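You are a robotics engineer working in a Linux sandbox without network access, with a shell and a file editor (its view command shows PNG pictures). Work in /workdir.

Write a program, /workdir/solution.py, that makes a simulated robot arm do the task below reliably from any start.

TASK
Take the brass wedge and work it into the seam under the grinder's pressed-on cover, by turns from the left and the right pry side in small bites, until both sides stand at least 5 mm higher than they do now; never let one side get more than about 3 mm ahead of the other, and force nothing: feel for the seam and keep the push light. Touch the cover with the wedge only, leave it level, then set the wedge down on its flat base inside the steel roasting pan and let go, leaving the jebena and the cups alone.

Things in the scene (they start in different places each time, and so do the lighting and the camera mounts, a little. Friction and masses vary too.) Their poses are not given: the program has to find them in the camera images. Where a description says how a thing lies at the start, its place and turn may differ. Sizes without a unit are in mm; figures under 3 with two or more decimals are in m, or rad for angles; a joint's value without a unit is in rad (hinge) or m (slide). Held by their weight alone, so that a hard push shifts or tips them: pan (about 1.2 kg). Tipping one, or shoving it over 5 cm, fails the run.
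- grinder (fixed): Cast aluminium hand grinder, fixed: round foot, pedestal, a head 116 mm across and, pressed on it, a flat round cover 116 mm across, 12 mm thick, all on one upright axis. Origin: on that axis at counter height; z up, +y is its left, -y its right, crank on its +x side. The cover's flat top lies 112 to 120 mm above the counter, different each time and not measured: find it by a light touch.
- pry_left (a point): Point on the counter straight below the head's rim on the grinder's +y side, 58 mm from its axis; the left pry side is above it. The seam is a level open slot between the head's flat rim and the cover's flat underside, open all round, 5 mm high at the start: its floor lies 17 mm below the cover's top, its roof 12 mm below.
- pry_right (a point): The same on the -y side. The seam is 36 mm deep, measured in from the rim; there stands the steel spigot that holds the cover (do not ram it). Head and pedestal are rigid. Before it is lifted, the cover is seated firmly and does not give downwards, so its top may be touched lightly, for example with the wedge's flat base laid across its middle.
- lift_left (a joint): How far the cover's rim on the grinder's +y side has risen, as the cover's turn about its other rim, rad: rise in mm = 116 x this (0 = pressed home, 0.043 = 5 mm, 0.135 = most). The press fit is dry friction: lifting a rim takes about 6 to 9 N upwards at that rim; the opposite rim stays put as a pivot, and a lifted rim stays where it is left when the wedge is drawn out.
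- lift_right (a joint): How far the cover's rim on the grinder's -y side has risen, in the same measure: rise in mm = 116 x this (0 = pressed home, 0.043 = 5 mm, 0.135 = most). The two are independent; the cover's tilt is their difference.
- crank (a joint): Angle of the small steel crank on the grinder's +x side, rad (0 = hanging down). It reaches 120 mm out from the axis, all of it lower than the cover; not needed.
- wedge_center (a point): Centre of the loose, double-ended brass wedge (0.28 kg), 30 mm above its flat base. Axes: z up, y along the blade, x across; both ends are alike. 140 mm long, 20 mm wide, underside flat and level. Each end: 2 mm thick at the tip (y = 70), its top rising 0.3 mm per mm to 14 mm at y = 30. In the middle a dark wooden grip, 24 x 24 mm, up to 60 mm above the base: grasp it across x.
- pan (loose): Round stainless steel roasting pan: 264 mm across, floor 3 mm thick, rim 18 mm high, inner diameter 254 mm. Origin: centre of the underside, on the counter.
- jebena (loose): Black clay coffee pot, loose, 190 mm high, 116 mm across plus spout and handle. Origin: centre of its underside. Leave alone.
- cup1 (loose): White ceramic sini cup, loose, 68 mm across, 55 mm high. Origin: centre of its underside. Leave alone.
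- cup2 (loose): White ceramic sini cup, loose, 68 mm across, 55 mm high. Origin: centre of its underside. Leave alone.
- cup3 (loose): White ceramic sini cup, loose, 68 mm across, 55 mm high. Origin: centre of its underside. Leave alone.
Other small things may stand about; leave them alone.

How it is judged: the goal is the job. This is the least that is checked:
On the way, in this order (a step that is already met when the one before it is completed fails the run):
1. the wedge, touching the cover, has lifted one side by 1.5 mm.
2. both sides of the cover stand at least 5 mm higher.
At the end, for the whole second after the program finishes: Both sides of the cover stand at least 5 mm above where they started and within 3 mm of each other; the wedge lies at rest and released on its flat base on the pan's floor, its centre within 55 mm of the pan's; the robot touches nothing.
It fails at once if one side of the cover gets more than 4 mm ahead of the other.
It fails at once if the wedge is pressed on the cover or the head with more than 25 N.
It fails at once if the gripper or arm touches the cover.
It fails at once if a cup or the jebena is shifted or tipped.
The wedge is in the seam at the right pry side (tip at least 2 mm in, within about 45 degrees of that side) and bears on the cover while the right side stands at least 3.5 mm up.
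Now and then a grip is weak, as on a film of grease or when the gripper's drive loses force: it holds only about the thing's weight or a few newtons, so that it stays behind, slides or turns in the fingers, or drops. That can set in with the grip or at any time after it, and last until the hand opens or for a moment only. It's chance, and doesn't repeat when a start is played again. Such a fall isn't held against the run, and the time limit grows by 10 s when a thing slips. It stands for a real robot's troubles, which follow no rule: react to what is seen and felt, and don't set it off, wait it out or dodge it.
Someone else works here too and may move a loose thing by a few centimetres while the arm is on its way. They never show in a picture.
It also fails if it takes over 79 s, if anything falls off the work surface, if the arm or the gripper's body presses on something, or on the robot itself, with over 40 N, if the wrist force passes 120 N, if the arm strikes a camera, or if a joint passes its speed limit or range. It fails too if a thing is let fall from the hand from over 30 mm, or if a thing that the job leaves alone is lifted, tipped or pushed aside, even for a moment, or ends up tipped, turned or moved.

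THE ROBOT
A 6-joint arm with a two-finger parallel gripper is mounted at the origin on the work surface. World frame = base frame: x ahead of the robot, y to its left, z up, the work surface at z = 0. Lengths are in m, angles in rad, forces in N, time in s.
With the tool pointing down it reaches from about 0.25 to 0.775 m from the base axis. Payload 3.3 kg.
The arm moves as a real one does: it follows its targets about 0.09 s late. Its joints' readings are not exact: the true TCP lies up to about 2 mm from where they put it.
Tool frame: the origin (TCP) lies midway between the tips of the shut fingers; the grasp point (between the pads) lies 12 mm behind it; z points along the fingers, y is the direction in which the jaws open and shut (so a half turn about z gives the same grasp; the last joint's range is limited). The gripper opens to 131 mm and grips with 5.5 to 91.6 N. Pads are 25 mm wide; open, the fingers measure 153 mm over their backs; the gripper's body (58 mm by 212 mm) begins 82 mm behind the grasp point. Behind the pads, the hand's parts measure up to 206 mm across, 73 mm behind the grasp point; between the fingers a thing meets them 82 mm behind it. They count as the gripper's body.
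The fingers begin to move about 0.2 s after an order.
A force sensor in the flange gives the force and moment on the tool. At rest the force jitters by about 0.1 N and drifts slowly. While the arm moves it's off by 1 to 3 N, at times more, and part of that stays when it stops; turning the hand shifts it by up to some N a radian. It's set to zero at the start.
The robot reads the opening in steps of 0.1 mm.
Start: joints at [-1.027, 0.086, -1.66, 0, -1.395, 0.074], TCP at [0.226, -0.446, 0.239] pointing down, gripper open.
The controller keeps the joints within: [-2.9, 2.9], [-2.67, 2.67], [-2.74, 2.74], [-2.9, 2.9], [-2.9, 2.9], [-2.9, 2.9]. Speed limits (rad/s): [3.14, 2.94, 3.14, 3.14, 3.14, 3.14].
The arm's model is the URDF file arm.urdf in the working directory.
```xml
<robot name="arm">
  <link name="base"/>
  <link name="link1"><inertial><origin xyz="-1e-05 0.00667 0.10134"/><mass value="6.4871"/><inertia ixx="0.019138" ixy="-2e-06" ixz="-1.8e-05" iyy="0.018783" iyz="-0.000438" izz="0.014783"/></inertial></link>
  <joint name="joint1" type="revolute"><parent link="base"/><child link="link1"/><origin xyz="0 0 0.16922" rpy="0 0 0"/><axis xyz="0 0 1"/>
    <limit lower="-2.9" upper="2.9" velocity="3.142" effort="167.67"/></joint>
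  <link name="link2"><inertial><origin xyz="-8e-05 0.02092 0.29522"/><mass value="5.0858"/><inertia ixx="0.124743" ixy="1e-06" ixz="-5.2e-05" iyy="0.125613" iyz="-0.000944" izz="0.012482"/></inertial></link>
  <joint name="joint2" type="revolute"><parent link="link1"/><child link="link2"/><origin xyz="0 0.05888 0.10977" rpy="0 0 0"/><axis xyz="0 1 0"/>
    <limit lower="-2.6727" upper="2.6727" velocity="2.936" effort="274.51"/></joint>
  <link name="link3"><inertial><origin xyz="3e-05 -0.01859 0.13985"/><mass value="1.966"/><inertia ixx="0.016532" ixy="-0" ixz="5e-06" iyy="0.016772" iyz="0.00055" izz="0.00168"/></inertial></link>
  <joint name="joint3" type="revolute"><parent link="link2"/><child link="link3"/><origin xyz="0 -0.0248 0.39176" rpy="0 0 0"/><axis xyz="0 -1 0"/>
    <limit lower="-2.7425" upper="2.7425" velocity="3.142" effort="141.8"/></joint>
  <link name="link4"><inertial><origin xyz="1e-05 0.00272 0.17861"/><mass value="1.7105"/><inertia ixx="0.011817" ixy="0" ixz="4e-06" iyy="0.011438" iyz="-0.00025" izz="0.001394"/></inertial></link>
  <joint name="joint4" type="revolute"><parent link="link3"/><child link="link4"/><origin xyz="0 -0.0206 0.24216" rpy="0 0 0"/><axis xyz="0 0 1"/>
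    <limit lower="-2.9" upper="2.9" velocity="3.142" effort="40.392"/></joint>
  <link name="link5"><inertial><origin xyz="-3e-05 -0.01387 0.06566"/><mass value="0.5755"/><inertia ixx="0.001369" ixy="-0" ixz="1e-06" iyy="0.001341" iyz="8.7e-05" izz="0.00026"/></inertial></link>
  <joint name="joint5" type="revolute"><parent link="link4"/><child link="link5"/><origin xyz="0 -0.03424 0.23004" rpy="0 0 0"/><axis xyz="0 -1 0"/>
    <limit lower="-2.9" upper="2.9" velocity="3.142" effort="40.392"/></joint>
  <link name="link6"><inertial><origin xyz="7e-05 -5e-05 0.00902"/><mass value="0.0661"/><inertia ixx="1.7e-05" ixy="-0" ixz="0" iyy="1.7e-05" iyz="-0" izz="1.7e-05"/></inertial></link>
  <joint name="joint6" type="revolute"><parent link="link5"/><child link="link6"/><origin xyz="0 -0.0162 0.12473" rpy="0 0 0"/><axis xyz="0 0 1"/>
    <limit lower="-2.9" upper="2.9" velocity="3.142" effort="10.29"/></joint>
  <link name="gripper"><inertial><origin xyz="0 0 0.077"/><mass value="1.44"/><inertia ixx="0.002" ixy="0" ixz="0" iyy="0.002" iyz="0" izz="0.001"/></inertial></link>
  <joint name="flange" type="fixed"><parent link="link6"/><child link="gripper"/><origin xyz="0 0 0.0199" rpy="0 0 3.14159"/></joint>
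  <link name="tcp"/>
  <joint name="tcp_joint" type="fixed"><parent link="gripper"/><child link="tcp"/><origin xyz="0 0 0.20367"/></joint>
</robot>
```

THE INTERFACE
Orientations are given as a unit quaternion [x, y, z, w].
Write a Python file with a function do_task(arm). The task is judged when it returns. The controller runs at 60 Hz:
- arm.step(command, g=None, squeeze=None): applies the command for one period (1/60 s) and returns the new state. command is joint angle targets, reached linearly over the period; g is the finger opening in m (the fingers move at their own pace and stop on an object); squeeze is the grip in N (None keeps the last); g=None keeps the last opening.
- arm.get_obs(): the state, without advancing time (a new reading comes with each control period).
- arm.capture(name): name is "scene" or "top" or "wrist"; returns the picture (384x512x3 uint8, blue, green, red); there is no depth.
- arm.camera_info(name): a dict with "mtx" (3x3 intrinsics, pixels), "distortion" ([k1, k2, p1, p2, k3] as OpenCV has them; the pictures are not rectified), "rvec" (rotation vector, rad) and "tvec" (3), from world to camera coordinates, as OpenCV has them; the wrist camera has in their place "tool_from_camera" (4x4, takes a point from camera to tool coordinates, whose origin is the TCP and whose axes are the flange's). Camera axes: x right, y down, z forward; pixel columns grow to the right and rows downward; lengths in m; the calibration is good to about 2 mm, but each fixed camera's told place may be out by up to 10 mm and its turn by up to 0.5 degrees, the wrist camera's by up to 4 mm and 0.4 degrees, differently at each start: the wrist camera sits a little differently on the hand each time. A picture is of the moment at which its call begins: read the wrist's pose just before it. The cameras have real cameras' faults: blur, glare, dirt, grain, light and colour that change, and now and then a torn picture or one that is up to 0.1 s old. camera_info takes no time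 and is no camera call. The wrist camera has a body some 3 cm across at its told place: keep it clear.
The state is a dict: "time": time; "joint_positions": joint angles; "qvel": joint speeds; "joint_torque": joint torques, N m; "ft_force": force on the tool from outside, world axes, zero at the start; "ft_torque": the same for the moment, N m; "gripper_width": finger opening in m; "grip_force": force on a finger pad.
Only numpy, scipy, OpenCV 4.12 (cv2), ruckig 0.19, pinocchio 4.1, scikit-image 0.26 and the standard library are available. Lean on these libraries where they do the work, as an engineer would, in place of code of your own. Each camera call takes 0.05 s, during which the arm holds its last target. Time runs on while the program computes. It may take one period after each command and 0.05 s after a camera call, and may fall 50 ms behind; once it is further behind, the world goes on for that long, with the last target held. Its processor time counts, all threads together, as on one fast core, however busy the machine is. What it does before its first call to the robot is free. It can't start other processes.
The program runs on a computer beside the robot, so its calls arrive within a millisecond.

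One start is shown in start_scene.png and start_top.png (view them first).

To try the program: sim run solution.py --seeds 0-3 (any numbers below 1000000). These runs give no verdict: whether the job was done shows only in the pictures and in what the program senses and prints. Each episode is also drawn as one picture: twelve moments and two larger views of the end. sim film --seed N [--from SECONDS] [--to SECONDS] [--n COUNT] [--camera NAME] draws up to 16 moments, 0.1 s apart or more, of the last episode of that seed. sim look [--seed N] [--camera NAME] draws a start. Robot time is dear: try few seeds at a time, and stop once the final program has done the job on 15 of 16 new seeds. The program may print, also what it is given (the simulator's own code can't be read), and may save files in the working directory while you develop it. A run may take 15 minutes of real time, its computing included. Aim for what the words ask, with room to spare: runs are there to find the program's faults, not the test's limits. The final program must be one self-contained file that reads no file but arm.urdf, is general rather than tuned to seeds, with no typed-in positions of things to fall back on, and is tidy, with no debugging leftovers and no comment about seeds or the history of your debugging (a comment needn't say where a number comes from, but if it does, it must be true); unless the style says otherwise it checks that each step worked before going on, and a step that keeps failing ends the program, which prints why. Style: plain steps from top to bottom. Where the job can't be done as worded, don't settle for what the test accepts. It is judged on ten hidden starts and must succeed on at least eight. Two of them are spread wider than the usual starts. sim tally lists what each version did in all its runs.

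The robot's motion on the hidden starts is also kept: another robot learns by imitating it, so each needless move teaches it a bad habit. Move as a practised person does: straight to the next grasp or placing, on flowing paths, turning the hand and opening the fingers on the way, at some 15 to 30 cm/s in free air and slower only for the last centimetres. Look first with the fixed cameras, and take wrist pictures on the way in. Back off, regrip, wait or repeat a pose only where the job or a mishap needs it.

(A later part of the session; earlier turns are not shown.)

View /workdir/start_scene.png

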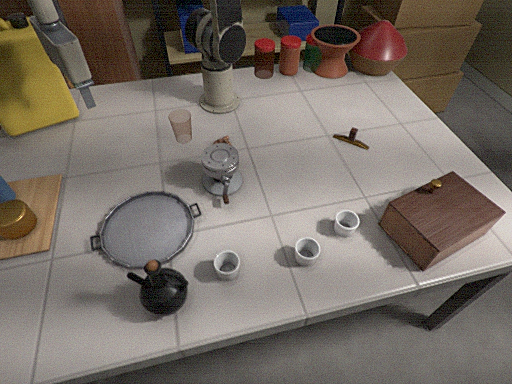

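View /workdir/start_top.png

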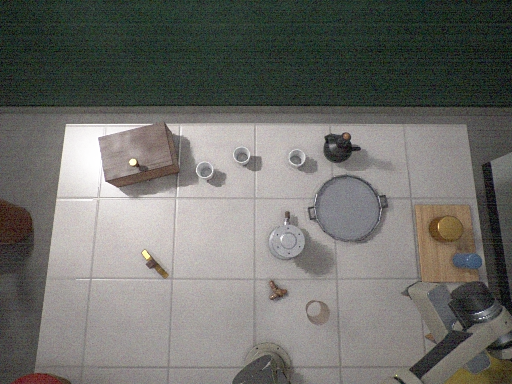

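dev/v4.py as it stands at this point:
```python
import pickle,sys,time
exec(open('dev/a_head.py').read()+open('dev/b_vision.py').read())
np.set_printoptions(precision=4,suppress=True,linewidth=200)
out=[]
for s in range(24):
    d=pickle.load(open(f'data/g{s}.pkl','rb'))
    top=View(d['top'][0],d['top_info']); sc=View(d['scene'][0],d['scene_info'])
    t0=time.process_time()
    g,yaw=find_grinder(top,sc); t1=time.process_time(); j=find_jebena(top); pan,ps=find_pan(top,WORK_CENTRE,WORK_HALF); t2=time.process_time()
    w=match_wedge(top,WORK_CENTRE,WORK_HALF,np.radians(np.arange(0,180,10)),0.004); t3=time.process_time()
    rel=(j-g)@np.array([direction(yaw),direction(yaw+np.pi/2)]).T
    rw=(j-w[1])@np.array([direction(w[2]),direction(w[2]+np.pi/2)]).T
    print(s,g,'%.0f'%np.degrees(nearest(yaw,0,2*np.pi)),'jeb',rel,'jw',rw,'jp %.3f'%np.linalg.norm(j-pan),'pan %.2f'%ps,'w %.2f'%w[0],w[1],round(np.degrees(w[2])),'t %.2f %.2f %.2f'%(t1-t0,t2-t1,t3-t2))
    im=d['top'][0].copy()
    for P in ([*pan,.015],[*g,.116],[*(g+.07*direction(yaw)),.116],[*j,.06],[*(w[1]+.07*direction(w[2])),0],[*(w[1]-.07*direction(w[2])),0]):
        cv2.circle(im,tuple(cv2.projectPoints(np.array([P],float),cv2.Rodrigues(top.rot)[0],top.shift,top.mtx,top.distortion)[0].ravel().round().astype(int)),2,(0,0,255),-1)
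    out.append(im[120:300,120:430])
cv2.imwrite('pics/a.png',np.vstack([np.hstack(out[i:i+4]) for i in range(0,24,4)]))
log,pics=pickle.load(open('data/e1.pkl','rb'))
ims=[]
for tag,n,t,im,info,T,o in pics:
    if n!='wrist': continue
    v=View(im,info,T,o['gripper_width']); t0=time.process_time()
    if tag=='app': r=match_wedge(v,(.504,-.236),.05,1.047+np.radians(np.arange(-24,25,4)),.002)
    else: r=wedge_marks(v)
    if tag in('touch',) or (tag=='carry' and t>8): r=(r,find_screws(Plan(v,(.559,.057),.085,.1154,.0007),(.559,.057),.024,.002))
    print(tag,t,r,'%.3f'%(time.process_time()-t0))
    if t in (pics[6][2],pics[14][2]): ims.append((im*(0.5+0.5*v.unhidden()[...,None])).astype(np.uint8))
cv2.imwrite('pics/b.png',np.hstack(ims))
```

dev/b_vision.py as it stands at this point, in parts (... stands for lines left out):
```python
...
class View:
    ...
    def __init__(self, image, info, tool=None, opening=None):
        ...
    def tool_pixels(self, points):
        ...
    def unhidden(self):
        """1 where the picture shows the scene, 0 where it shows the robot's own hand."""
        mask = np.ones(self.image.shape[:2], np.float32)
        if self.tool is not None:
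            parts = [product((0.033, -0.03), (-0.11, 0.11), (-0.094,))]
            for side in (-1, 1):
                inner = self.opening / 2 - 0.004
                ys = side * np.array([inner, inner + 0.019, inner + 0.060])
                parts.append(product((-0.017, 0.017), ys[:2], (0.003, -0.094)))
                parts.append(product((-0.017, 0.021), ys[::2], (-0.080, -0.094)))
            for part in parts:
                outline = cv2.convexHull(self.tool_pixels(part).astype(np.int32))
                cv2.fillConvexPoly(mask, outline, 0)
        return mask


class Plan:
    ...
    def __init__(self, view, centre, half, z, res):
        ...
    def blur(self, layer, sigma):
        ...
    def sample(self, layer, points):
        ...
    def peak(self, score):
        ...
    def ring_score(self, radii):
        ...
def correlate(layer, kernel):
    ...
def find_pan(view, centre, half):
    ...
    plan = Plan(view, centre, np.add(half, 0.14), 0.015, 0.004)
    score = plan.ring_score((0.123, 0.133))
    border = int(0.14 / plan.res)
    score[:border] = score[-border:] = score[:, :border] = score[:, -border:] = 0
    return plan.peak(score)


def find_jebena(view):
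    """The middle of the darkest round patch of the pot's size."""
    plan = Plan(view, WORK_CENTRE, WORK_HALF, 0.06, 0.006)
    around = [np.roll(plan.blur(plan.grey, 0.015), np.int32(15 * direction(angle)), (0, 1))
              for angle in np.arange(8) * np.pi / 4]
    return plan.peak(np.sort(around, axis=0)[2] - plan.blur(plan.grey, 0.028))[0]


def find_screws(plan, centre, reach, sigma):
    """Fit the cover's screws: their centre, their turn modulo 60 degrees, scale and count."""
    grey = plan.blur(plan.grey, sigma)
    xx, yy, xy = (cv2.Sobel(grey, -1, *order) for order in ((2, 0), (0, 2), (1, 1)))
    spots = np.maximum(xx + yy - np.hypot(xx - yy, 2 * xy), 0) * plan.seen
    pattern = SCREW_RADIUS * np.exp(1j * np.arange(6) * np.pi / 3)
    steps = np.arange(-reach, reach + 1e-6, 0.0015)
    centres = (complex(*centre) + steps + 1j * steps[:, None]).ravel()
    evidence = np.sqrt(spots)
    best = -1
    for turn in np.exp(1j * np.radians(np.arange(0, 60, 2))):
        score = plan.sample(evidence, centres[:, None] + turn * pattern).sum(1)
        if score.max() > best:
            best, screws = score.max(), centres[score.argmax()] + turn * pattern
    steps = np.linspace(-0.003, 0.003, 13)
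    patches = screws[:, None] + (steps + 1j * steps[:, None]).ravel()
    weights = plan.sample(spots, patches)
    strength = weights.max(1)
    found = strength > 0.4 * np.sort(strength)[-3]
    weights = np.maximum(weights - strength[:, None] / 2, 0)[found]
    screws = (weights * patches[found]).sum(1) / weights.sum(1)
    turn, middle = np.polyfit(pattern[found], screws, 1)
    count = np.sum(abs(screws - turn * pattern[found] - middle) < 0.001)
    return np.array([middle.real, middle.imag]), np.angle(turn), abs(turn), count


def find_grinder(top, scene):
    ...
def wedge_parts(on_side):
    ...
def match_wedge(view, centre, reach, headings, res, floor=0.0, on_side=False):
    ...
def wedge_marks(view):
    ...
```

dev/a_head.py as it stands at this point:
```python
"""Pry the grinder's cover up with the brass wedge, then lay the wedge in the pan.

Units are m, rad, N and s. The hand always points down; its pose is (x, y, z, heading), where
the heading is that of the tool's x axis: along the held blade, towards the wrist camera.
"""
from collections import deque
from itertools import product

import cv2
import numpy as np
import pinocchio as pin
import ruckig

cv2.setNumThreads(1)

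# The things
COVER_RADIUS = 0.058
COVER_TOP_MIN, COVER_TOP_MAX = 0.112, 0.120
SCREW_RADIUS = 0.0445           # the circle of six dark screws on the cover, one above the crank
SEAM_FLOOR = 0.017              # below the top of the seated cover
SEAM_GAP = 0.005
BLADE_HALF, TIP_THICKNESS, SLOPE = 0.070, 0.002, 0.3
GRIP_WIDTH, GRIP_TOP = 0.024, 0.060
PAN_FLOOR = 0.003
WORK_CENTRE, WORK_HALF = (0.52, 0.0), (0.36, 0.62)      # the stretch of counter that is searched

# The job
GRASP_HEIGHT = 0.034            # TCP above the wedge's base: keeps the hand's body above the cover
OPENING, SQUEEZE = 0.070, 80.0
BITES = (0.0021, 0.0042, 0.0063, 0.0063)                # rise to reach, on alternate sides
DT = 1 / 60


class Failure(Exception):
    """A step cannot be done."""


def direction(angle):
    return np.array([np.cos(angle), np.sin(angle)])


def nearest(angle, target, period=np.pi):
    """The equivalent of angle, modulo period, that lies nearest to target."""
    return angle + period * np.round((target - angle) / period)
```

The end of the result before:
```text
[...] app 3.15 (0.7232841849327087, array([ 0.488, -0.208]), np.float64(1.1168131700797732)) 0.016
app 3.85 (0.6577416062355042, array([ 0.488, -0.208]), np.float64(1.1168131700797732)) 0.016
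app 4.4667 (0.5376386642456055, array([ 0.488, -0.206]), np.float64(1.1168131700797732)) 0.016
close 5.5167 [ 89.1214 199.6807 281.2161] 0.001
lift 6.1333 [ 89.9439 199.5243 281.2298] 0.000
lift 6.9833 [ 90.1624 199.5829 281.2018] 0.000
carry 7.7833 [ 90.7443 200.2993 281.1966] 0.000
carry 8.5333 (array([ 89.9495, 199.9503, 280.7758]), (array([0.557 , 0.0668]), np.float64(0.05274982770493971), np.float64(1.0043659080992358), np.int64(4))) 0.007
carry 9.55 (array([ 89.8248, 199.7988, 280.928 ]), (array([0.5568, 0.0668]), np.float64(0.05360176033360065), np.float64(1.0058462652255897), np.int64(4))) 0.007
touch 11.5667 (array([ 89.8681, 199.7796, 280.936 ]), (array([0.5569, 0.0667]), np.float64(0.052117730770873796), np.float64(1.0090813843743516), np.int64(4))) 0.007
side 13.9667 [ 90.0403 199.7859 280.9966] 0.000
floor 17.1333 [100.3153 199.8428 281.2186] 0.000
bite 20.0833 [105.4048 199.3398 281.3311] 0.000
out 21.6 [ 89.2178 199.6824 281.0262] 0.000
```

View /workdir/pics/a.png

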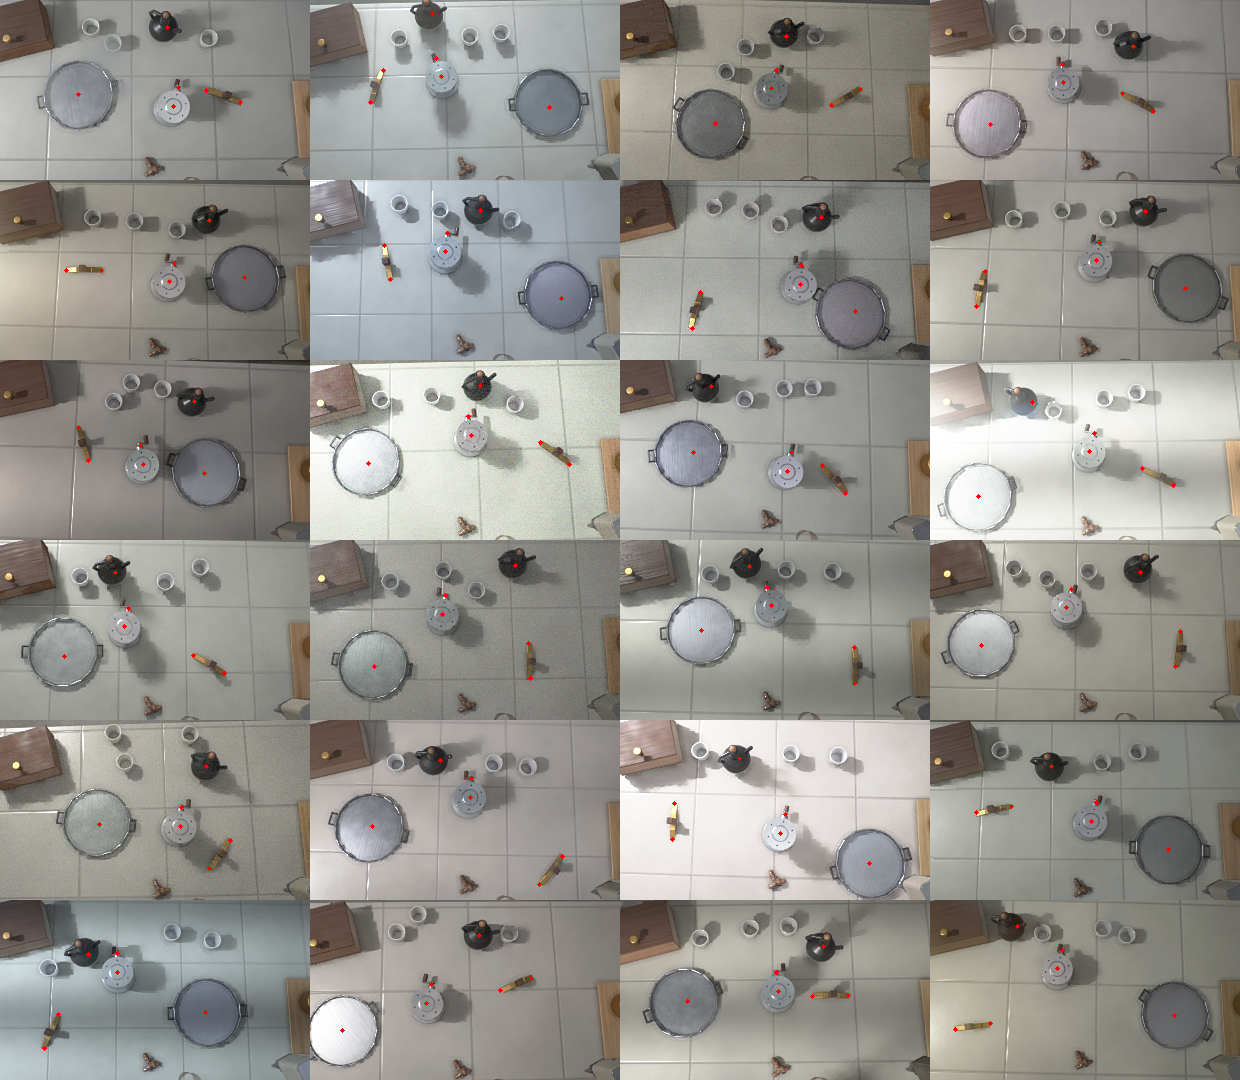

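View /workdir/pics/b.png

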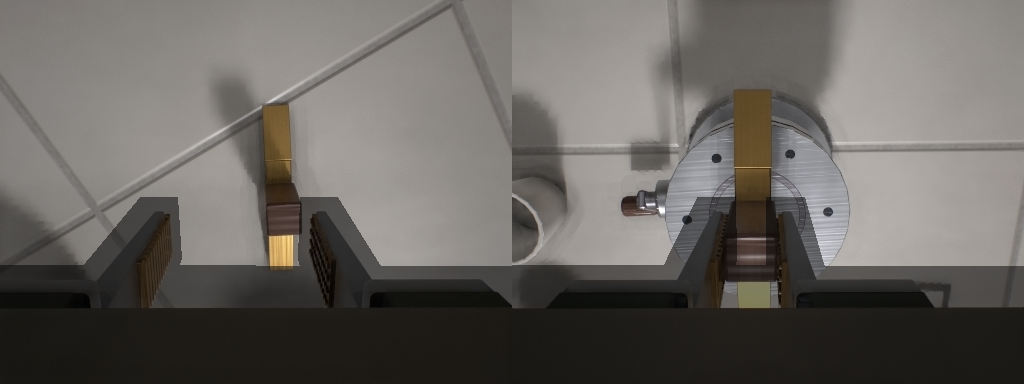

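```bash
cd /workdir; python - <<'E'
s=open('dev/b_vision.py').read()
a=s.index("            parts = [product((0.033"); b=s.index("            for part in parts:\n                outline")
s=s[:a]+'''            parts = [product((0.024, -0.03), (-0.11, 0.11), (-0.094,))]
            for side in (-1, 1):
                inner, outer, carriage = side * (self.opening / 2 + np.array([-0.004, 0.011, 0.055]))
                parts.append(product((-0.016, 0.016), (inner, outer), (0.003, -0.094)))
                parts.append(product((-0.016, 0.026), (inner, carriage), (-0.085,)))
'''+s[b:]
a=s.index("def find_jebena"); b=s.index("def find_screws")
s=s[:a]+'''def find_jebena(view):
    """The axis of the pot: a round patch much darker than what lies around it."""
    plan = Plan(view, WORK_CENTRE, WORK_HALF, 0.06, 0.006)
    around = [np.roll(plan.blur(plan.grey, 0.015), np.int32(15 * direction(angle)), (0, 1))
              for angle in np.arange(8) * np.pi / 4]
    contrast = np.sort(around, axis=0)[2] - plan.blur(plan.grey, 0.028)
    return plan.peak(contrast + 2 * plan.ring_score((0.058,)))[0]


'''+s[b:]
open('dev/b_vision.py','w').write(s)
h=open('dev/a_head.py').read()
h=h.replace('''class Failure(Exception):
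    """A step cannot be done."""
''','''class Failure(Exception):
    """The job cannot go on."""


class Mishap(Exception):
    """A step went wrong in a way that a fresh grip on the wedge may cure."""
''')
open('dev/a_head.py','w').write(h)
E
cat > dev/c_motion.py <<'E'
# ---------------------------------------------------------------- moving

class Stroke:
    """A straight, jerk-limited shift of the hand's pose. Overlapping strokes make a curve."""

    def __init__(self, shift, speed):
        self.shift, self.start = np.array(shift, float), 0.0
        self.length = max(np.linalg.norm(self.shift[:3]), 0.2 * abs(self.shift[3]), 1e-6)
        limits = ruckig.InputParameter(1)
        limits.current_position, limits.target_position = [0.0], [self.length]
        limits.max_velocity, limits.max_acceleration, limits.max_jerk = [speed], [0.8], [5.0]
        self.profile = ruckig.Trajectory(1)
        ruckig.Ruckig(1).calculate(limits, self.profile)
        self.duration = self.profile.duration

    def done(self, time):
        """The share of the shift that is made by this time."""
        return self.profile.at_time(np.clip(time - self.start, 0, self.duration))[0][0] / self.length

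    def time_at(self, distance):
        """The time at which this distance has been covered."""
        times = self.start + np.linspace(0, self.duration, 30)
        return np.interp(distance, [self.done(time) * self.length for time in times], times)


class Hand:
    """Plays strokes on the arm, one control period at a time, and keeps what it senses."""

    FRICTION_LEAD = np.array([2.0, 2.9, 2.2, 0.0, 2.9, 1.2]) * 1e-3    # overcomes joint stiction

    def __init__(self, arm):
        self.model = pin.buildModelFromUrdf("arm.urdf")
        self.data, self.frame = self.model.createData(), self.model.getFrameId("tcp")
        self.arm, self.forces = arm, deque(maxlen=18)
        self.sense(arm.get_obs())
        self.joints = self.obs["joint_positions"].copy()
        self.pose = np.append(self.tcp, np.arctan2(self.tool[1, 0], self.tool[0, 0]))
        self.velocity, self.strokes = np.zeros(4), []
        self.clock = self.owed = 0.0
        self.opening, self.holding = None, False

    def sense(self, obs):
        pin.framesForwardKinematics(self.model, self.data, obs["joint_positions"])
        self.obs, self.tool = obs, self.data.oMf[self.frame].homogeneous.copy()
        self.tcp, self.width = self.tool[:3, 3], obs["gripper_width"]
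        self.forces.append(obs["ft_force"])

    def force(self, periods=2):
        return np.mean(list(self.forces)[-periods:], axis=0)

    def jolt(self):
        """The force that has come on within the last tenth of a second."""
        return self.forces[-1] - np.median(list(self.forces)[:12], axis=0)

    def solve(self, pose):
        c, s = direction(pose[3])
        goal = pin.SE3(np.array([[c, s, 0], [s, -c, 0], [0, 0, -1.0]]), pose[:3].copy())
        joints = self.joints.copy()
        for _ in range(4):
            jacobian = pin.computeFrameJacobian(self.model, self.data, joints, self.frame)
            error = pin.log6(self.data.oMf[self.frame].actInv(goal)).vector
            joints += np.linalg.solve(jacobian, error)
        if np.linalg.norm(error) > 1e-4 or np.any(abs(joints) > self.model.upperPositionLimit - 0.02):
            raise Failure(f"the pose {pose.round(3)} is out of reach")
        return joints

    def step(self, velocity=(0, 0, 0, 0), span=DT):
        """Advance the strokes, and the pose at the given velocity, for one control period."""
        span, self.owed = span + self.owed, 0.0
        shift = np.array(velocity, float) * span
        for stroke in self.strokes:
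            shift += stroke.shift * (stroke.done(self.clock + span) - stroke.done(self.clock))
        self.clock += span
        self.strokes = [s for s in self.strokes if s.start + s.duration > self.clock]
        self.pose, self.velocity = self.pose + shift, shift / span
        joints = self.solve(self.pose)
        lead = self.FRICTION_LEAD * np.tanh((joints - self.joints) / span / 0.004)
        self.joints = joints
        self.sense(self.arm.step(joints + lead, self.opening, SQUEEZE))

    def look(self, camera="wrist"):
        """Take a picture. Strokes run ahead before the camera's pause and catch up after it."""
        if self.strokes:
            self.step(span=2.5 * DT)
            self.owed = 1.5 * DT
        self.sense(self.arm.get_obs())
        mount = (self.tool, self.width) if camera == "wrist" else ()
        return View(self.arm.capture(camera), self.arm.camera_info(camera), *mount)

    def goal(self):
        """The pose at which the pending strokes end."""
        return self.pose + sum(s.shift * (1 - s.done(self.clock)) for s in self.strokes)

    def add(self, shift, speed, start=0.0):
        """Lay a stroke over the pending ones, from now or from a later time."""
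        stroke = Stroke(shift, speed)
        stroke.start = max(start, self.clock)
        self.strokes.append(stroke)
        return stroke

    def steer(self, place, heading):
        """Bend the path so that it ends over this place, with this heading."""
        goal = self.goal()
        return self.add((*(place - goal[:2]), 0, heading - goal[3]), 0.15)

    def arc(self, goal, clear, rise, room, start=0.0, descent=0.2):
        """Plan an arc to goal that is above the height clear, by up to rise, wherever it is
        further than room from its two ends. Returns its level and its downward stroke."""
        origin = self.goal()
        height = max(origin[2], clear + rise)
        up = self.add((0, 0, height - origin[2], 0), 0.25, start)
        across = self.add((goal - origin) * (1, 1, 0, 1), 0.28, start)
        down = self.add((0, 0, goal[2] - height, 0), descent, up.start + up.duration)
        across.start += max(0, up.time_at(clear - origin[2]) - across.time_at(room))
        down.start += max(0, across.time_at(across.length - room) - down.time_at(height - clear))
        return across, down

    def run(self, until=None, early=0.0):
        """Follow the strokes up to a time, or to their end; stop if something goes wrong."""
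        if until is None:
            until = max((s.start + s.duration for s in self.strokes), default=self.clock)
        while self.clock < until - early:
            self.step()
            if np.linalg.norm(self.jolt()) > 14:
                raise Mishap("bumped into something")
            self.check_hold()

    def check_hold(self):
        if self.holding and abs(self.width - GRIP_WIDTH) > 0.003:
            raise Mishap("the wedge has left the fingers")

    def brake(self):
        """Drop the pending strokes and come to rest."""
        self.strokes, velocity = [], self.velocity
        if np.linalg.norm(self.jolt()) > 8:
            self.relax()
            return
        for share in np.linspace(1, 0, 2 + int(40 * np.linalg.norm(velocity[:3])))[1:]:
            self.step(velocity * share)

    def relax(self):
        """Take the target back to where the hand is, which ends any push."""
        self.strokes, self.pose = [], np.append(self.tcp, self.pose[3])
        self.step()

    def feel_down(self, lowest, speed):
        """Sink until the wedge is borne from below. Returns whether that happened."""
        while self.tcp[2] > lowest:
            self.step((0, 0, -speed, 0))
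            self.check_hold()
            if self.jolt()[2] > 2.5 and not self.strokes:
                self.relax()
                return True
        return False


E
cat > dev/d_task.py <<'E'
# ---------------------------------------------------------------- the job

class Job:
    """What is known about the things, and how far the work has got."""

    def __init__(self, hand):
        self.hand = hand
        self.grinder = self.jebena = self.pan = None    # places on the counter
        self.crank = None                               # direction of the grinder's +x side
        self.heading = None                             # of the hand while prying
        self.rest = None                                # (place, heading) where the wedge lay
        self.offset = None                              # of the wedge's centre in the hand
        self.base = None                                # TCP height above the wedge's base
        self.marks = None                               # picture rows of the freshly held wedge
        self.cover_top = COVER_TOP_MAX                  # of the seated cover
        self.rise = {1: 0.0, -1: 0.0}                   # of the left and of the right side


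def distance_to_path(point, start, end):
    along = np.clip((point - start) @ (end - start) / (np.sum((end - start) ** 2) + 1e-9), 0, 1)
    return np.linalg.norm(start + along * (end - start) - point)


def wrist_turn(place, heading):
    """About what the last joint reads with the hand over this place."""
    return np.arctan2(place[1], place[0]) + 0.07 - heading


def pry_line(job):
    """Direction of the left pry side, skewed by as little as keeps the hand off the jebena."""
    def merit(skew):
        reach = 0.2 * direction(job.crank + np.pi / 2 + skew)
        room = distance_to_path(job.jebena, job.grinder - reach, job.grinder + reach)
        return min(room, 0.125) - 0.01 * abs(skew)
    return job.crank + np.pi / 2 + max(np.radians(np.arange(-20, 21, 2)), key=merit)


def headroom(job, place):
    """The height at which the wedge's base clears what stands on the way to this place."""
    if distance_to_path(job.jebena, job.hand.goal()[:2], place) < 0.15:
        return 0.2
    return job.cover_top + max(job.rise.values()) + 0.007


def survey(job):
    """Find everything with the fixed cameras."""
    hand = job.hand
    for _ in range(4):
        top, scene = hand.look("top"), hand.look("scene")
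        grinder = find_grinder(top, scene)
        job.pan, pan_score = find_pan(top, WORK_CENTRE, WORK_HALF)
        score, place, heading = match_wedge(top, WORK_CENTRE, WORK_HALF, HALF_TURN, 0.004)
        if grinder is not None and pan_score > 0.4 and score > 0.42:
            break
    else:
        raise Failure("the fixed cameras do not show the grinder, the pan and the wedge")
    job.grinder, job.crank = grinder
    job.jebena = find_jebena(top)

    # Either end of the wedge will do: take the headings that turn the hand least.
    line = pry_line(job)
    sides = [job.grinder + side * 0.15 * direction(line) for side in (1, -1)]
    turns = np.pi * np.arange(-3, 4)
    choices = [(abs(grasp - hand.pose[3]) + abs(pry - grasp), grasp, pry)
               for grasp in heading + turns if abs(wrist_turn(place, grasp)) < 2.5
               for pry in line + turns if all(abs(wrist_turn(side, pry)) < 2.7 for side in sides)]
    _, heading, job.heading = min(choices)
    job.rest = place, heading


def sight_wedge(hand, floor):
    """Correct the end of the path by a wrist picture of the wedge. Returns the correction."""
    view, goal = hand.look(), hand.goal()
    score, place, heading = match_wedge(view, goal[:2], 0.066, goal[3] + np.linspace(-0.5, 0.5, 9),
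                                        0.003, floor)
    score, place, heading = match_wedge(view, place, 0.006, heading + np.linspace(-0.08, 0.08, 7),
                                        0.0015, floor)
    print(f"DBG sight {hand.obs['time']:.2f} z {hand.tcp[2]:.3f} score {score:.2f}", place - goal[:2], heading - goal[3])
    return hand.steer(place, heading) if score > 0.45 else None


def reach_for_wedge(job, place, heading, floor=0.0):
    """Bring the open fingers down over the wedge, guided by the wrist camera."""
    hand = job.hand
    hand.opening = OPENING
    hover = floor + GRIP_TOP + 0.022
    near = np.linalg.norm(hand.goal()[:2] - place) < 0.03
    clear = hover if near else max(hover, 0.175)
    across, down = hand.arc(np.array([*place, hover, heading]), clear, 0.0, 0.025, descent=0.17)
    hand.run(across.time_at(across.length - 0.012))
    sight_wedge(hand, floor)
    hand.run(max(hand.clock + 0.3, down.time_at(down.length - 0.02)))
    for _ in range(4):
        correction = sight_wedge(hand, floor)
        if correction is not None and correction.length < 0.012:
            return
        hand.run(max(hand.clock + 0.2, correction.start + correction.duration if correction else 0))
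    raise Mishap("the wedge is not under the hand")


def close_on_wedge(job, floor=0.0):
    """Sink to the grip, close the fingers on it and note how the wedge sits in them."""
    hand = job.hand
    hand.add((0, 0, floor + GRASP_HEIGHT - hand.goal()[2], 0), 0.11)
    hand.run(early=0.25)
    hand.opening = 0.0
    deadline = hand.clock + 1.2
    while hand.clock < deadline and (hand.strokes or hand.obs["grip_force"] < 0.8 * SQUEEZE):
        hand.run(hand.clock + DT)
    if abs(hand.width - GRIP_WIDTH) > 0.002:
        raise Mishap("the fingers did not close on the grip")
    hand.holding = True
    if hand.obs["grip_force"] < 0.5 * SQUEEZE:
        raise Mishap("the gripper does not reach its force")
    view = hand.look()
    job.marks, job.base = wedge_marks(view), hand.tcp[2] - floor
    job.offset = held_offset(view, job.marks[0])
    print(f"DBG grasp {hand.obs['time']:.2f}", job.marks, job.base, job.offset)
    if abs(job.offset[0]) > 0.008:
        raise Mishap("the wedge sits askew in the fingers")


def pick_up_wedge(job):
    reach_for_wedge(job, *job.rest)
    job.rest = job.hand.goal()[:2], job.hand.goal()[3]
    close_on_wedge(job)


def check_grip(job, tip_in_sight=True):
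    """Make sure, by the wrist camera, that the wedge still sits as it was grasped."""
    for _ in range(2):
        view = job.hand.look()
        moved = abs(wedge_marks(view) - job.marks) * (0.7 * tip_in_sight, 1, 1)
        print(f"DBG marks {job.hand.obs['time']:.2f}", moved.round(1)) if moved.max() > 1 else None
        if moved.max() < 1.6:
            return view
    raise Mishap("the wedge has slipped in the fingers")


def tcp_over(job, place, heading):
    """Where the TCP is when the wedge's centre is over this place."""
    return place - job.offset[0] * direction(heading) + job.offset[1] * direction(heading + np.pi / 2)


def touch_cover(job):
    """Lay the wedge lightly across the cover for its height, and see its exact place from there."""
    hand = job.hand
    goal = np.array([*job.grinder, job.base + COVER_TOP_MAX + 0.007, job.heading])
    across, down = hand.arc(goal, job.base + headroom(job, job.grinder), 0.022, 0.025)
    hand.run(down.start + down.duration, early=0.1)
    if not hand.feel_down(job.base + COVER_TOP_MIN - 0.006, 0.012):
        raise Mishap("felt no cover under the wedge")
    top = hand.tcp[2] - job.base + 0.0002
    view = check_grip(job)
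    for _ in range(3):
        centre, turn, scale, count = find_screws(Plan(view, job.grinder, 0.085, top, 0.0007),
                                                 job.grinder, 0.03, 0.002)
        if count >= 3 and abs(scale - 1) < 0.04:
            break
        view = hand.look()
    else:
        raise Failure("the wrist camera does not show the cover")
    print(f"DBG touch {hand.obs['time']:.2f} top {top:.4f}", centre - job.grinder, np.degrees(nearest(turn, job.crank, np.pi / 3) - job.crank), scale, count)
    job.cover_top = top
    job.grinder = view.eye[:2] + (centre - view.eye[:2]) / scale
    job.crank = nearest(turn, job.crank, np.pi / 3)
    job.heading = nearest(pry_line(job), job.heading)


class Seam:
    """One pry side, as seen from the hand that holds the wedge."""

    STAND_OFF = 0.016           # of the tip from the rim, between bites

    def __init__(self, job, side):
        self.hand = job.hand
        self.outward = side * direction(nearest(job.heading, job.crank + np.pi / 2))
        self.rim = (tcp_over(job, job.grinder, job.heading)
                    + (COVER_RADIUS + BLADE_HALF) * self.outward)
        self.floor = job.base + job.cover_top - SEAM_FLOOR
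        self.gap = SEAM_GAP + job.rise[side]
        self.play = (min(self.gap, 0.007) - TIP_THICKNESS) / 2
        self.approach = np.array([*(self.rim + self.STAND_OFF * self.outward),
                                  self.floor + self.play, job.heading])

    def depth(self):
        """How far the tip is inside the rim."""
        return (self.rim - self.hand.tcp[:2]) @ self.outward

    def withdraw(self, stand_off=STAND_OFF):
        """Start drawing the wedge out. Returns once the path may turn upwards."""
        self.hand.relax()
        depth = self.depth()
        out = self.hand.add((*(max(depth + stand_off, 0) * self.outward), self.play / 2, 0), 0.10)
        while self.hand.clock < out.time_at(depth + 0.001):
            self.hand.step()


def depth_for(gap):
    """How deep the wedge is in the seam when it fills this gap."""
    return (gap - TIP_THICKNESS) / SLOPE


def push_in(job, seam, side, rise):
    """Slide the wedge along the seam's floor until the side has this rise.
    Returns False if the tip meets the rim instead of the seam."""
    hand = job.hand
    give = 0.0012                                       # of arm and fingers under the load
    onset, end = depth_for(seam.gap), depth_for(SEAM_GAP + rise) + give
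    zero, speed, loads = hand.force(6), 0.0, []
    next_look, deadline = hand.clock, hand.clock + 7
    while (depth := seam.depth()) < end:
        if depth < -0.004:
            zero = hand.force(6)
        force = hand.force() - zero
        push = force[:2] @ seam.outward
        if depth < 0.005 and push > 3.5:
            return False
        if push > 14 or abs(force[2]) > 12 or hand.clock > deadline:
            raise Mishap("the wedge does not go in with a light push")
        if depth > onset + 0.003:
            loads.append(push)

        # The height is held as by a soft spring: mid-seam for the tip, then on the floor.
        error = seam.floor + seam.play * np.interp(depth, (0.002, 0.008), (1, 0)) - hand.tcp[2]
        climb = np.clip(3 * error + (0.0006 * force[2] if depth > 0.002 else 0), -0.008, 0.008)
        wanted = np.interp(depth, (-0.009, -0.004, 0.002, 0.005), (0.035, 0.016, 0.016, 0.03))
        wanted = min(wanted, max(0.013, 4 * (onset - depth)), max(0.004, 4 * (end - depth)))
        if -0.003 < depth < 0 and abs(error) > 0.6 * seam.play:
            wanted = 0.0
        speed += np.clip(wanted - speed, -0.2 * DT, 0.2 * DT)
        hand.step((*(-speed * seam.outward), climb, 0))
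        hand.check_hold()
        if hand.clock > next_look and not hand.strokes and not -0.004 < depth < 0.004:
            check_grip(job, tip_in_sight=depth < -0.008)
            next_look = hand.clock + 0.3
        TRACE.append((hand.obs['time'], side, depth, hand.tcp[2] - seam.floor, push, force[2], onset, end))
    check_grip(job, tip_in_sight=False)
    if loads and np.max(loads) < 2:
        raise Mishap("the wedge did not bear on the cover")
    return True


def take_bite(job, side, rise):
    """Carry the wedge over to one side, feel its way into the seam and raise that side."""
    hand, seam = job.hand, Seam(job, side)
    far = np.linalg.norm(hand.goal()[:2] - job.grinder) > 0.16
    clear = headroom(job, seam.approach[:2]) if far else job.cover_top + max(job.rise.values()) + 0.004
    hand.arc(seam.approach, job.base + clear, 0.009, 0.010)
    hand.run(early=0.12)
    for change in (0, 0.0015, -0.003, 0.0045, -0.006):
        seam.floor += change
        try:
            entered = push_in(job, seam, side, rise)
        except Mishap:
            seam.withdraw()
            hand.holding and hand.run()
            raise
        if entered:
            job.rise[side] = rise
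            seam.withdraw()
            return
        print("DBG missed", seam.depth())
        seam.withdraw(0.006)
        hand.run()
    seam.withdraw()
    hand.run()
    raise Mishap("the tip does not find the seam")


def let_go(job):
    hand = job.hand
    hand.opening, hand.holding = OPENING, False
    deadline = hand.clock + 1
    while hand.width < GRIP_WIDTH + 0.012 and hand.clock < deadline:
        hand.step()


def pan_heading(job):
    """The least turn of the hand that keeps its long body off the jebena, and the wrist in range."""
    def merit(heading):
        body = 0.09 * direction(heading + np.pi / 2)
        room = distance_to_path(job.jebena, job.pan - body, job.pan + body)
        return min(room, 0.145) - 0.005 * abs(heading - job.hand.pose[3])
    headings = job.hand.pose[3] + np.radians(np.arange(-90, 91, 5))
    return max((h for h in headings if abs(wrist_turn(job.pan, h)) < 2.7), key=merit)


def sight_pan(job, camera):
    place, score = find_pan(job.hand.look(camera), job.pan, 0.08)
    print(f"DBG pan {camera} {job.hand.obs['time']:.2f} {score:.2f}", place - job.pan)
    if score > 0.25:
        job.pan = place
    return score > 0.25


def put_wedge_in_pan(job):
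    hand = job.hand
    sight_pan(job, "top")
    heading = pan_heading(job)
    goal = np.array([*job.pan, job.base + PAN_FLOOR + 0.008, heading])
    across, down = hand.arc(goal, job.base + headroom(job, job.pan), 0.009, 0.01, descent=0.17)
    hand.run(across.time_at(across.length - 0.005))
    if sight_pan(job, "wrist"):
        hand.steer(job.pan, heading)
    hand.run(early=0.1)
    if not hand.feel_down(job.base - 0.006, 0.02):
        raise Mishap("felt no pan under the wedge")
    let_go(job)
    hand.add((0, 0, 0.07, 0), 0.2)
    hand.run()
    view = hand.look()
    score, place, _ = match_wedge(view, job.pan, 0.05, heading + np.linspace(-0.3, 0.3, 7), 0.002, PAN_FLOOR)
    sight_pan(job, "wrist")
    print("DBG final", score, place - job.pan)


def regain_grip(job):
    hand = job.hand
    hand.brake()
    for c in ("wrist", "top", "scene"):
        hand.look(c)
    for _ in range(60):
        hand.step()
    for c in ("wrist", "top", "scene"):
        hand.look(c)
    raise Failure("no recovery yet")


def attempt(job, step, *arguments):
    """Do a step; after a mishap, take a fresh grip on the wedge and do the step again."""
    mishap = None
    for _ in range(5):
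        try:
            if mishap:
                regain_grip(job)
            return step(job, *arguments)
        except Mishap as error:
            mishap = error
            print(f"{step.__name__}: {mishap}")
    raise Failure(f"{step.__name__} keeps failing: {mishap}")


def do_task(arm):
    job = Job(Hand(arm))
    try:
        survey(job)
        attempt(job, pick_up_wedge)
        attempt(job, touch_cover)
        side = -1 if (job.pan - job.grinder) @ direction(job.crank + np.pi / 2) > 0 else 1
        for rise in BITES:                      # the last bite is on the pan's side
            attempt(job, take_bite, side, rise)
            side = -side
        attempt(job, put_wedge_in_pan)
    except Failure as failure:
        job.hand.brake()
        print(f"Stopped: {failure}")
E
cat >> dev/b_vision.py <<'E'
def held_offset(view, tip_row):
    """Where the camera puts the held wedge's centre, along the tool's x and y."""
    alongs = BLADE_HALF + np.linspace(-0.02, 0.02, 9)
    rows = view.tool_pixels((along, 0, GRASP_HEIGHT - TIP_THICKNESS) for along in alongs)[:, 1]
    acrosses = np.linspace(-0.02, 0.02, 81)
    columns, blade_rows = view.tool_pixels((0.05, y, GRASP_HEIGHT - 0.008) for y in acrosses).T
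    row = int(blade_rows.mean())
    blue, green, red = np.log(view.image[row - 10:row + 10].mean(0) + 12).T
    warmth = np.interp(columns, np.arange(len(blue)), (green + red) / 2 - blue)
    brass = warmth > (warmth.min() + warmth.max()) / 2
    return np.array([np.interp(-tip_row, -rows, alongs) - BLADE_HALF, np.median(acrosses[brass])])


E
sed -i 's/^DT = 1 \/ 60/DT = 1 \/ 60\nHALF_TURN = np.radians(np.arange(0, 180, 10))/' dev/a_head.py
cat > dev/z_log.py <<'E'

import pickle, traceback
np.set_printoptions(precision=4, suppress=True, linewidth=200)
TRACE = []
_do_task = do_task
class _Rec:
    def __init__(s, arm): s.a = arm; s.log = []; s.pics = []
    def step(s, q, g=None, sq=None):
        o = s.a.step(q, g, sq); s.log.append((np.array(q), g, o)); return o
    def get_obs(s): return s.a.get_obs()
    def camera_info(s, n): return s.a.camera_info(n)
    def capture(s, n):
        o = s.a.get_obs(); im = s.a.capture(n); s.pics.append((n, o, im, s.a.camera_info(n))); return im
def do_task(arm):
    r = _Rec(arm)
    try: _do_task(r)
    except Exception: print(traceback.format_exc())
    tv = arm.camera_info('top')['tvec']; key = int(abs(tv[0]*1e7+tv[1]*1e6)) % 10**7
    print('key', key, 'end', arm.get_obs()['time'])
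    pickle.dump((r.log, r.pics, np.array(TRACE)), open(f'/workdir/data/run_{key}.pkl', 'wb'))
E
cat > dev/go.sh <<'E'
#!/bin/bash
cd /workdir
cat dev/a_head.py dev/b_vision.py dev/c_motion.py dev/d_task.py $2 dev/z_log.py > dev/trial.py
sim run dev/trial.py --seeds $1 > /tmp/out.txt; cat /tmp/out.txt; cat /tmp/out.txt >> dev/all_out.txt
python - <<'P'
import re,os
t=open('/tmp/out.txt').read()
for s,k in re.findall(r'seed (\d+):.*?key (\d+)',t,re.S):
    if os.path.exists(f'data/run_{k}.pkl'): os.rename(f'data/run_{k}.pkl',f'data/r{s}.pkl')
P
E
chmod +x dev/go.sh; python dev/v4.py | cut -c1-150 | tail -42; dev/go.sh 3
```

```text
0 [ 0.4953 -0.1061] -17 jeb [0.2933 0.1106] jw [ 0.3083 -0.1687] jp 0.417 pan 0.56 w 0.76 [ 0.544 -0.316] 70 t 0.06 0.03 0.04
1 [0.5948 0.0606] 15 jeb [ 0.2644 -0.0236] jw [-0.3295  0.1099] jp 0.595 pan 0.64 w 0.58 [0.584 0.324] 160 t 0.04 0.02 0.03
2 [ 0.5638 -0.0293] -14 jeb [0.2371 0.0093] jw [ 0.1014 -0.3403] jp 0.442 pan 0.61 w 0.72 [ 0.552 -0.336] 120 t 0.05 0.03 0.03
3 [0.5593 0.0586] 3 jeb [ 0.1517 -0.2587] jw [ 0.1481 -0.1685] jp 0.621 pan 0.66 w 0.73 [ 0.504 -0.236] 60 t 0.05 0.03 0.02
4 [ 0.5065 -0.0764] -15 jeb [ 0.284  -0.0812] jw [-0.484 -0.196] jp 0.268 pan 0.64 w 0.60 [0.564 0.256] 90 t 0.05 0.02 0.02
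5 [0.6087 0.0321] -8 jeb [ 0.1923 -0.1083] jw [ 0.1262 -0.3898] jp 0.469 pan 0.65 w 0.71 [0.592 0.26 ] 10 t 0.04 0.02 0.02
6 [ 0.5057 -0.1378] -4 jeb [ 0.2768 -0.0524] jw [-0.4446  0.3907] jp 0.396 pan 0.62 w 0.69 [0.408 0.252] 170 t 0.04 0.02 0.02
7 [ 0.5841 -0.0599] -9 jeb [ 0.2387 -0.1502] jw [-0.4199  0.5616] jp 0.336 pan 0.70 w 0.75 [0.48 0.38] 170 t 0.04 0.02 0.02
8 [ 0.4987 -0.0103] 10 jeb [ 0.2205 -0.2276] jw [ 0.0154 -0.4547] jp 0.280 pan 0.62 w 0.77 [0.584 0.224] 20 t 0.05 0.03 0.03
9 [ 0.6161 -0.0607] 9 jeb [ 0.1954 -0.0679] jw [ 0.4026 -0.0068] jp 0.524 pan 0.69 w 0.73 [ 0.556 -0.4  ] 50 t 0.04 0.02 0.02
10 [ 0.4543 -0.0928] -12 jeb [0.2465 0.358 ] jw [0.5767 0.1583] jp 0.256 pan 0.61 w 0.68 [ 0.432 -0.288] 40 t 0.04 0.02 0.02
11 [ 0.5346 -0.0391] -16 jeb [0.1361 0.3035] jw [0.6073 0.0042] jp 0.412 pan 0.66 w 0.59 [ 0.448 -0.312] 60 t 0.04 0.02 0.02
12 [0.5606 0.0743] -11 jeb [0.2145 0.0963] jw [ 0.5064 -0.121 ] jp 0.377 pan 0.62 w 0.75 [ 0.432 -0.252] 60 t 0.04 0.02 0.02
13 [0.6094 0.0534] -8 jeb [ 0.2414 -0.2437] jw [0.374 0.062] jp 0.671 pan 0.65 w 0.72 [ 0.44  -0.284] 0 t 0.04 0.02 0.02
14 [ 0.6213 -0.022 ] 13 jeb [0.1926 0.0588] jw [0.38  0.434] jp 0.311 pan 0.68 w 0.74 [ 0.416 -0.356] 0 t 0.03 0.02 0.02
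15 [0.6213 0.0519] -16 jeb [ 0.2362 -0.2183] jw [-0.2718 -0.2206] jp 0.679 pan 0.70 w 0.75 [ 0.484 -0.392] 170 t 0.03 0.02 0.02
16 [ 0.4912 -0.1178] -5 jeb [ 0.2487 -0.0932] jw [-0.2294 -0.2525] jp 0.473 pan 0.64 w 0.73 [ 0.392 -0.28 ] 140 t 0.03 0.02 0.02
17 [ 0.582  -0.0283] -5 jeb [0.1422 0.1541] jw [-0.0217 -0.6213] jp 0.347 pan 0.63 w 0.68 [ 0.32  -0.348] 140 t 0.04 0.02 0.02
18 [ 0.4484 -0.0401] -14 jeb [0.2359 0.2381] jw [ 0.244 -0.248] jp 0.646 pan 0.60 w 0.67 [0.492 0.38 ] 0 t 0.04 0.02 0.02
19 [ 0.525  -0.0589] -15 jeb [0.1701 0.2053] jw [-0.2487 -0.1206] jp 0.557 pan 0.71 w 0.71 [0.58 0.32] 100 t 0.04 0.03 0.03
20 [0.6045 0.0825] 1 jeb [0.092  0.1258] jw [-0.332   0.0175] jp 0.527 pan 0.64 w 0.69 [0.388 0.34 ] 160 t 0.04 0.02 0.02
21 [0.5219 0.0956] -14 jeb [ 0.3148 -0.1229] jw [ 0.079  -0.2331] jp 0.637 pan 0.75 w 0.75 [ 0.604 -0.256] 110 t 0.04 0.02 0.02
22 [ 0.5388 -0.036 ] 5 jeb [ 0.165 -0.182] jw [ 0.04  -0.182] jp 0.553 pan 0.63 w 0.74 [ 0.536 -0.244] 90 t 0.03 0.02 0.02
23 [0.6103 0.0615] -14 jeb [0.1249 0.2205] jw [-0.2112 -0.3568] jp 0.728 pan 0.63 w 0.64 [0.396 0.392] 100 t 0.04 0.02 0.02
app 1.2833 (0.168276846408844, array([ 0.506, -0.236]), np.float64(0.7677473196809073)) 0.018
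app 1.5333 (0.6272664070129395, array([ 0.498, -0.202]), np.float64(1.1168131700797732)) 0.018
app 1.75 (0.791466236114502, array([ 0.49 , -0.204]), np.float64(1.1168131700797732)) 0.017
app 2.45 (0.8168052434921265, array([ 0.49 , -0.206]), np.float64(1.1168131700797732)) 0.017
app 3.15 (0.7805225253105164, array([ 0.49 , -0.206]), np.float64(1.1168131700797732)) 0.017
app 3.85 (0.7734329700469971, array([ 0.49 , -0.206]), np.float64(1.1168131700797732)) 0.018
app 4.4667 (0.6428172588348389, array([ 0.488, -0.206]), np.float64(1.1168131700797732)) 0.017
close 5.5167 [ 89.1214 199.6807 281.2161] 0.000
lift 6.1333 [ 89.9439 199.5243 281.2298] 0.000
lift 6.9833 [ 90.1624 199.5829 281.2018] 0.000
carry 7.7833 [ 90.7443 200.2993 281.1966] 0.000
carry 8.5333 (array([ 89.9495, 199.9503, 280.7758]), (array([0.5566, 0.0669]), np.float64(0.06087567445084625), np.float64(0.9991568747561728), np.int
carry 9.55 (array([ 89.8248, 199.7988, 280.928 ]), (array([0.5565, 0.0668]), np.float64(0.060280761012384984), np.float64(1.001103695842814), np.int64
touch 11.5667 (array([ 89.8681, 199.7796, 280.936 ]), (array([0.5564, 0.0667]), np.float64(0.061003129264319327), np.float64(1.0019311171581526), np.i
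side 13.9667 [ 90.0403 199.7859 280.9966] 0.000
floor 17.1333 [100.3153 199.8428 281.2186] 0.000
bite 20.0833 [105.4048 199.3398 281.3311] 0.000
out 21.6 [ 89.2178 199.6824 281.0262] 0.000
seed 3: ran (1.47 s, 0.07 s of it while the program computed)
  peaks (forces smoothed over 0.04 s; joint_speed as a share of its limit): {'wrist_N': 0.02, 'joint_speed': 0.0}
  printed:
    Traceback (most recent call last):
      File "/workdir/dev/trial.py", line 771, in do_task
        attempt(job, pick_up_wedge)
        ~~~~~~~^^^^^^^^^^^^^^^^^^^^
      File "/workdir/dev/trial.py", line 760, in attempt
        return step(job, *arguments)
      File "/workdir/dev/trial.py", line 547, in pick_up_wedge
        reach_for_wedge(job, *job.rest)
        ~~~~~~~~~~~~~~~^^^^^^^^^^^^^^^^
      File "/workdir/dev/trial.py", line 513, in reach_for_wedge
        hand.run(across.time_at(across.length - 0.012))
        ~~~~~~~~^^^^^^^^^^^^^^^^^^^^^^^^^^^^^^^^^^^^^^^
      File "/workdir/dev/trial.py", line 390, in run
        self.step()
        ~~~~~~~~~^^
      File "/workdir/dev/trial.py", line 343, in step
        joints = self.solve(self.pose)
      File "/workdir/dev/trial.py", line 331, in solve
        raise Failure(f"the pose {pose.round(3)} is out of reach")
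    program.Failure: the pose [ 0.226 -0.446  0.238 -1.101] is out of reach
    
    During handling of the above exception, another exception occurred:
    
    Traceback (most recent call last):
      File "/workdir/dev/trial.py", line 796, in do_task
        try: _do_task(r)
             ~~~~~~~~^^^
      File "/workdir/dev/trial.py", line 779, in do_task
        job.hand.brake()
        ~~~~~~~~~~~~~~^^
      File "/workdir/dev/trial.py", line 406, in brake
        self.step(velocity * share)
        ~~~~~~~~~^^^^^^^^^^^^^^^^^^
      File "/workdir/dev/trial.py", line 343, in step
        joints = self.solve(self.pose)
      File "/workdir/dev/trial.py", line 331, in solve
        raise Failure(f"the pose {pose.round(3)} is out of reach")
    program.Failure: the pose [ 0.226 -0.446  0.238 -1.101] is out of reach
    
    key 778450 end 0.1667
1 run
```

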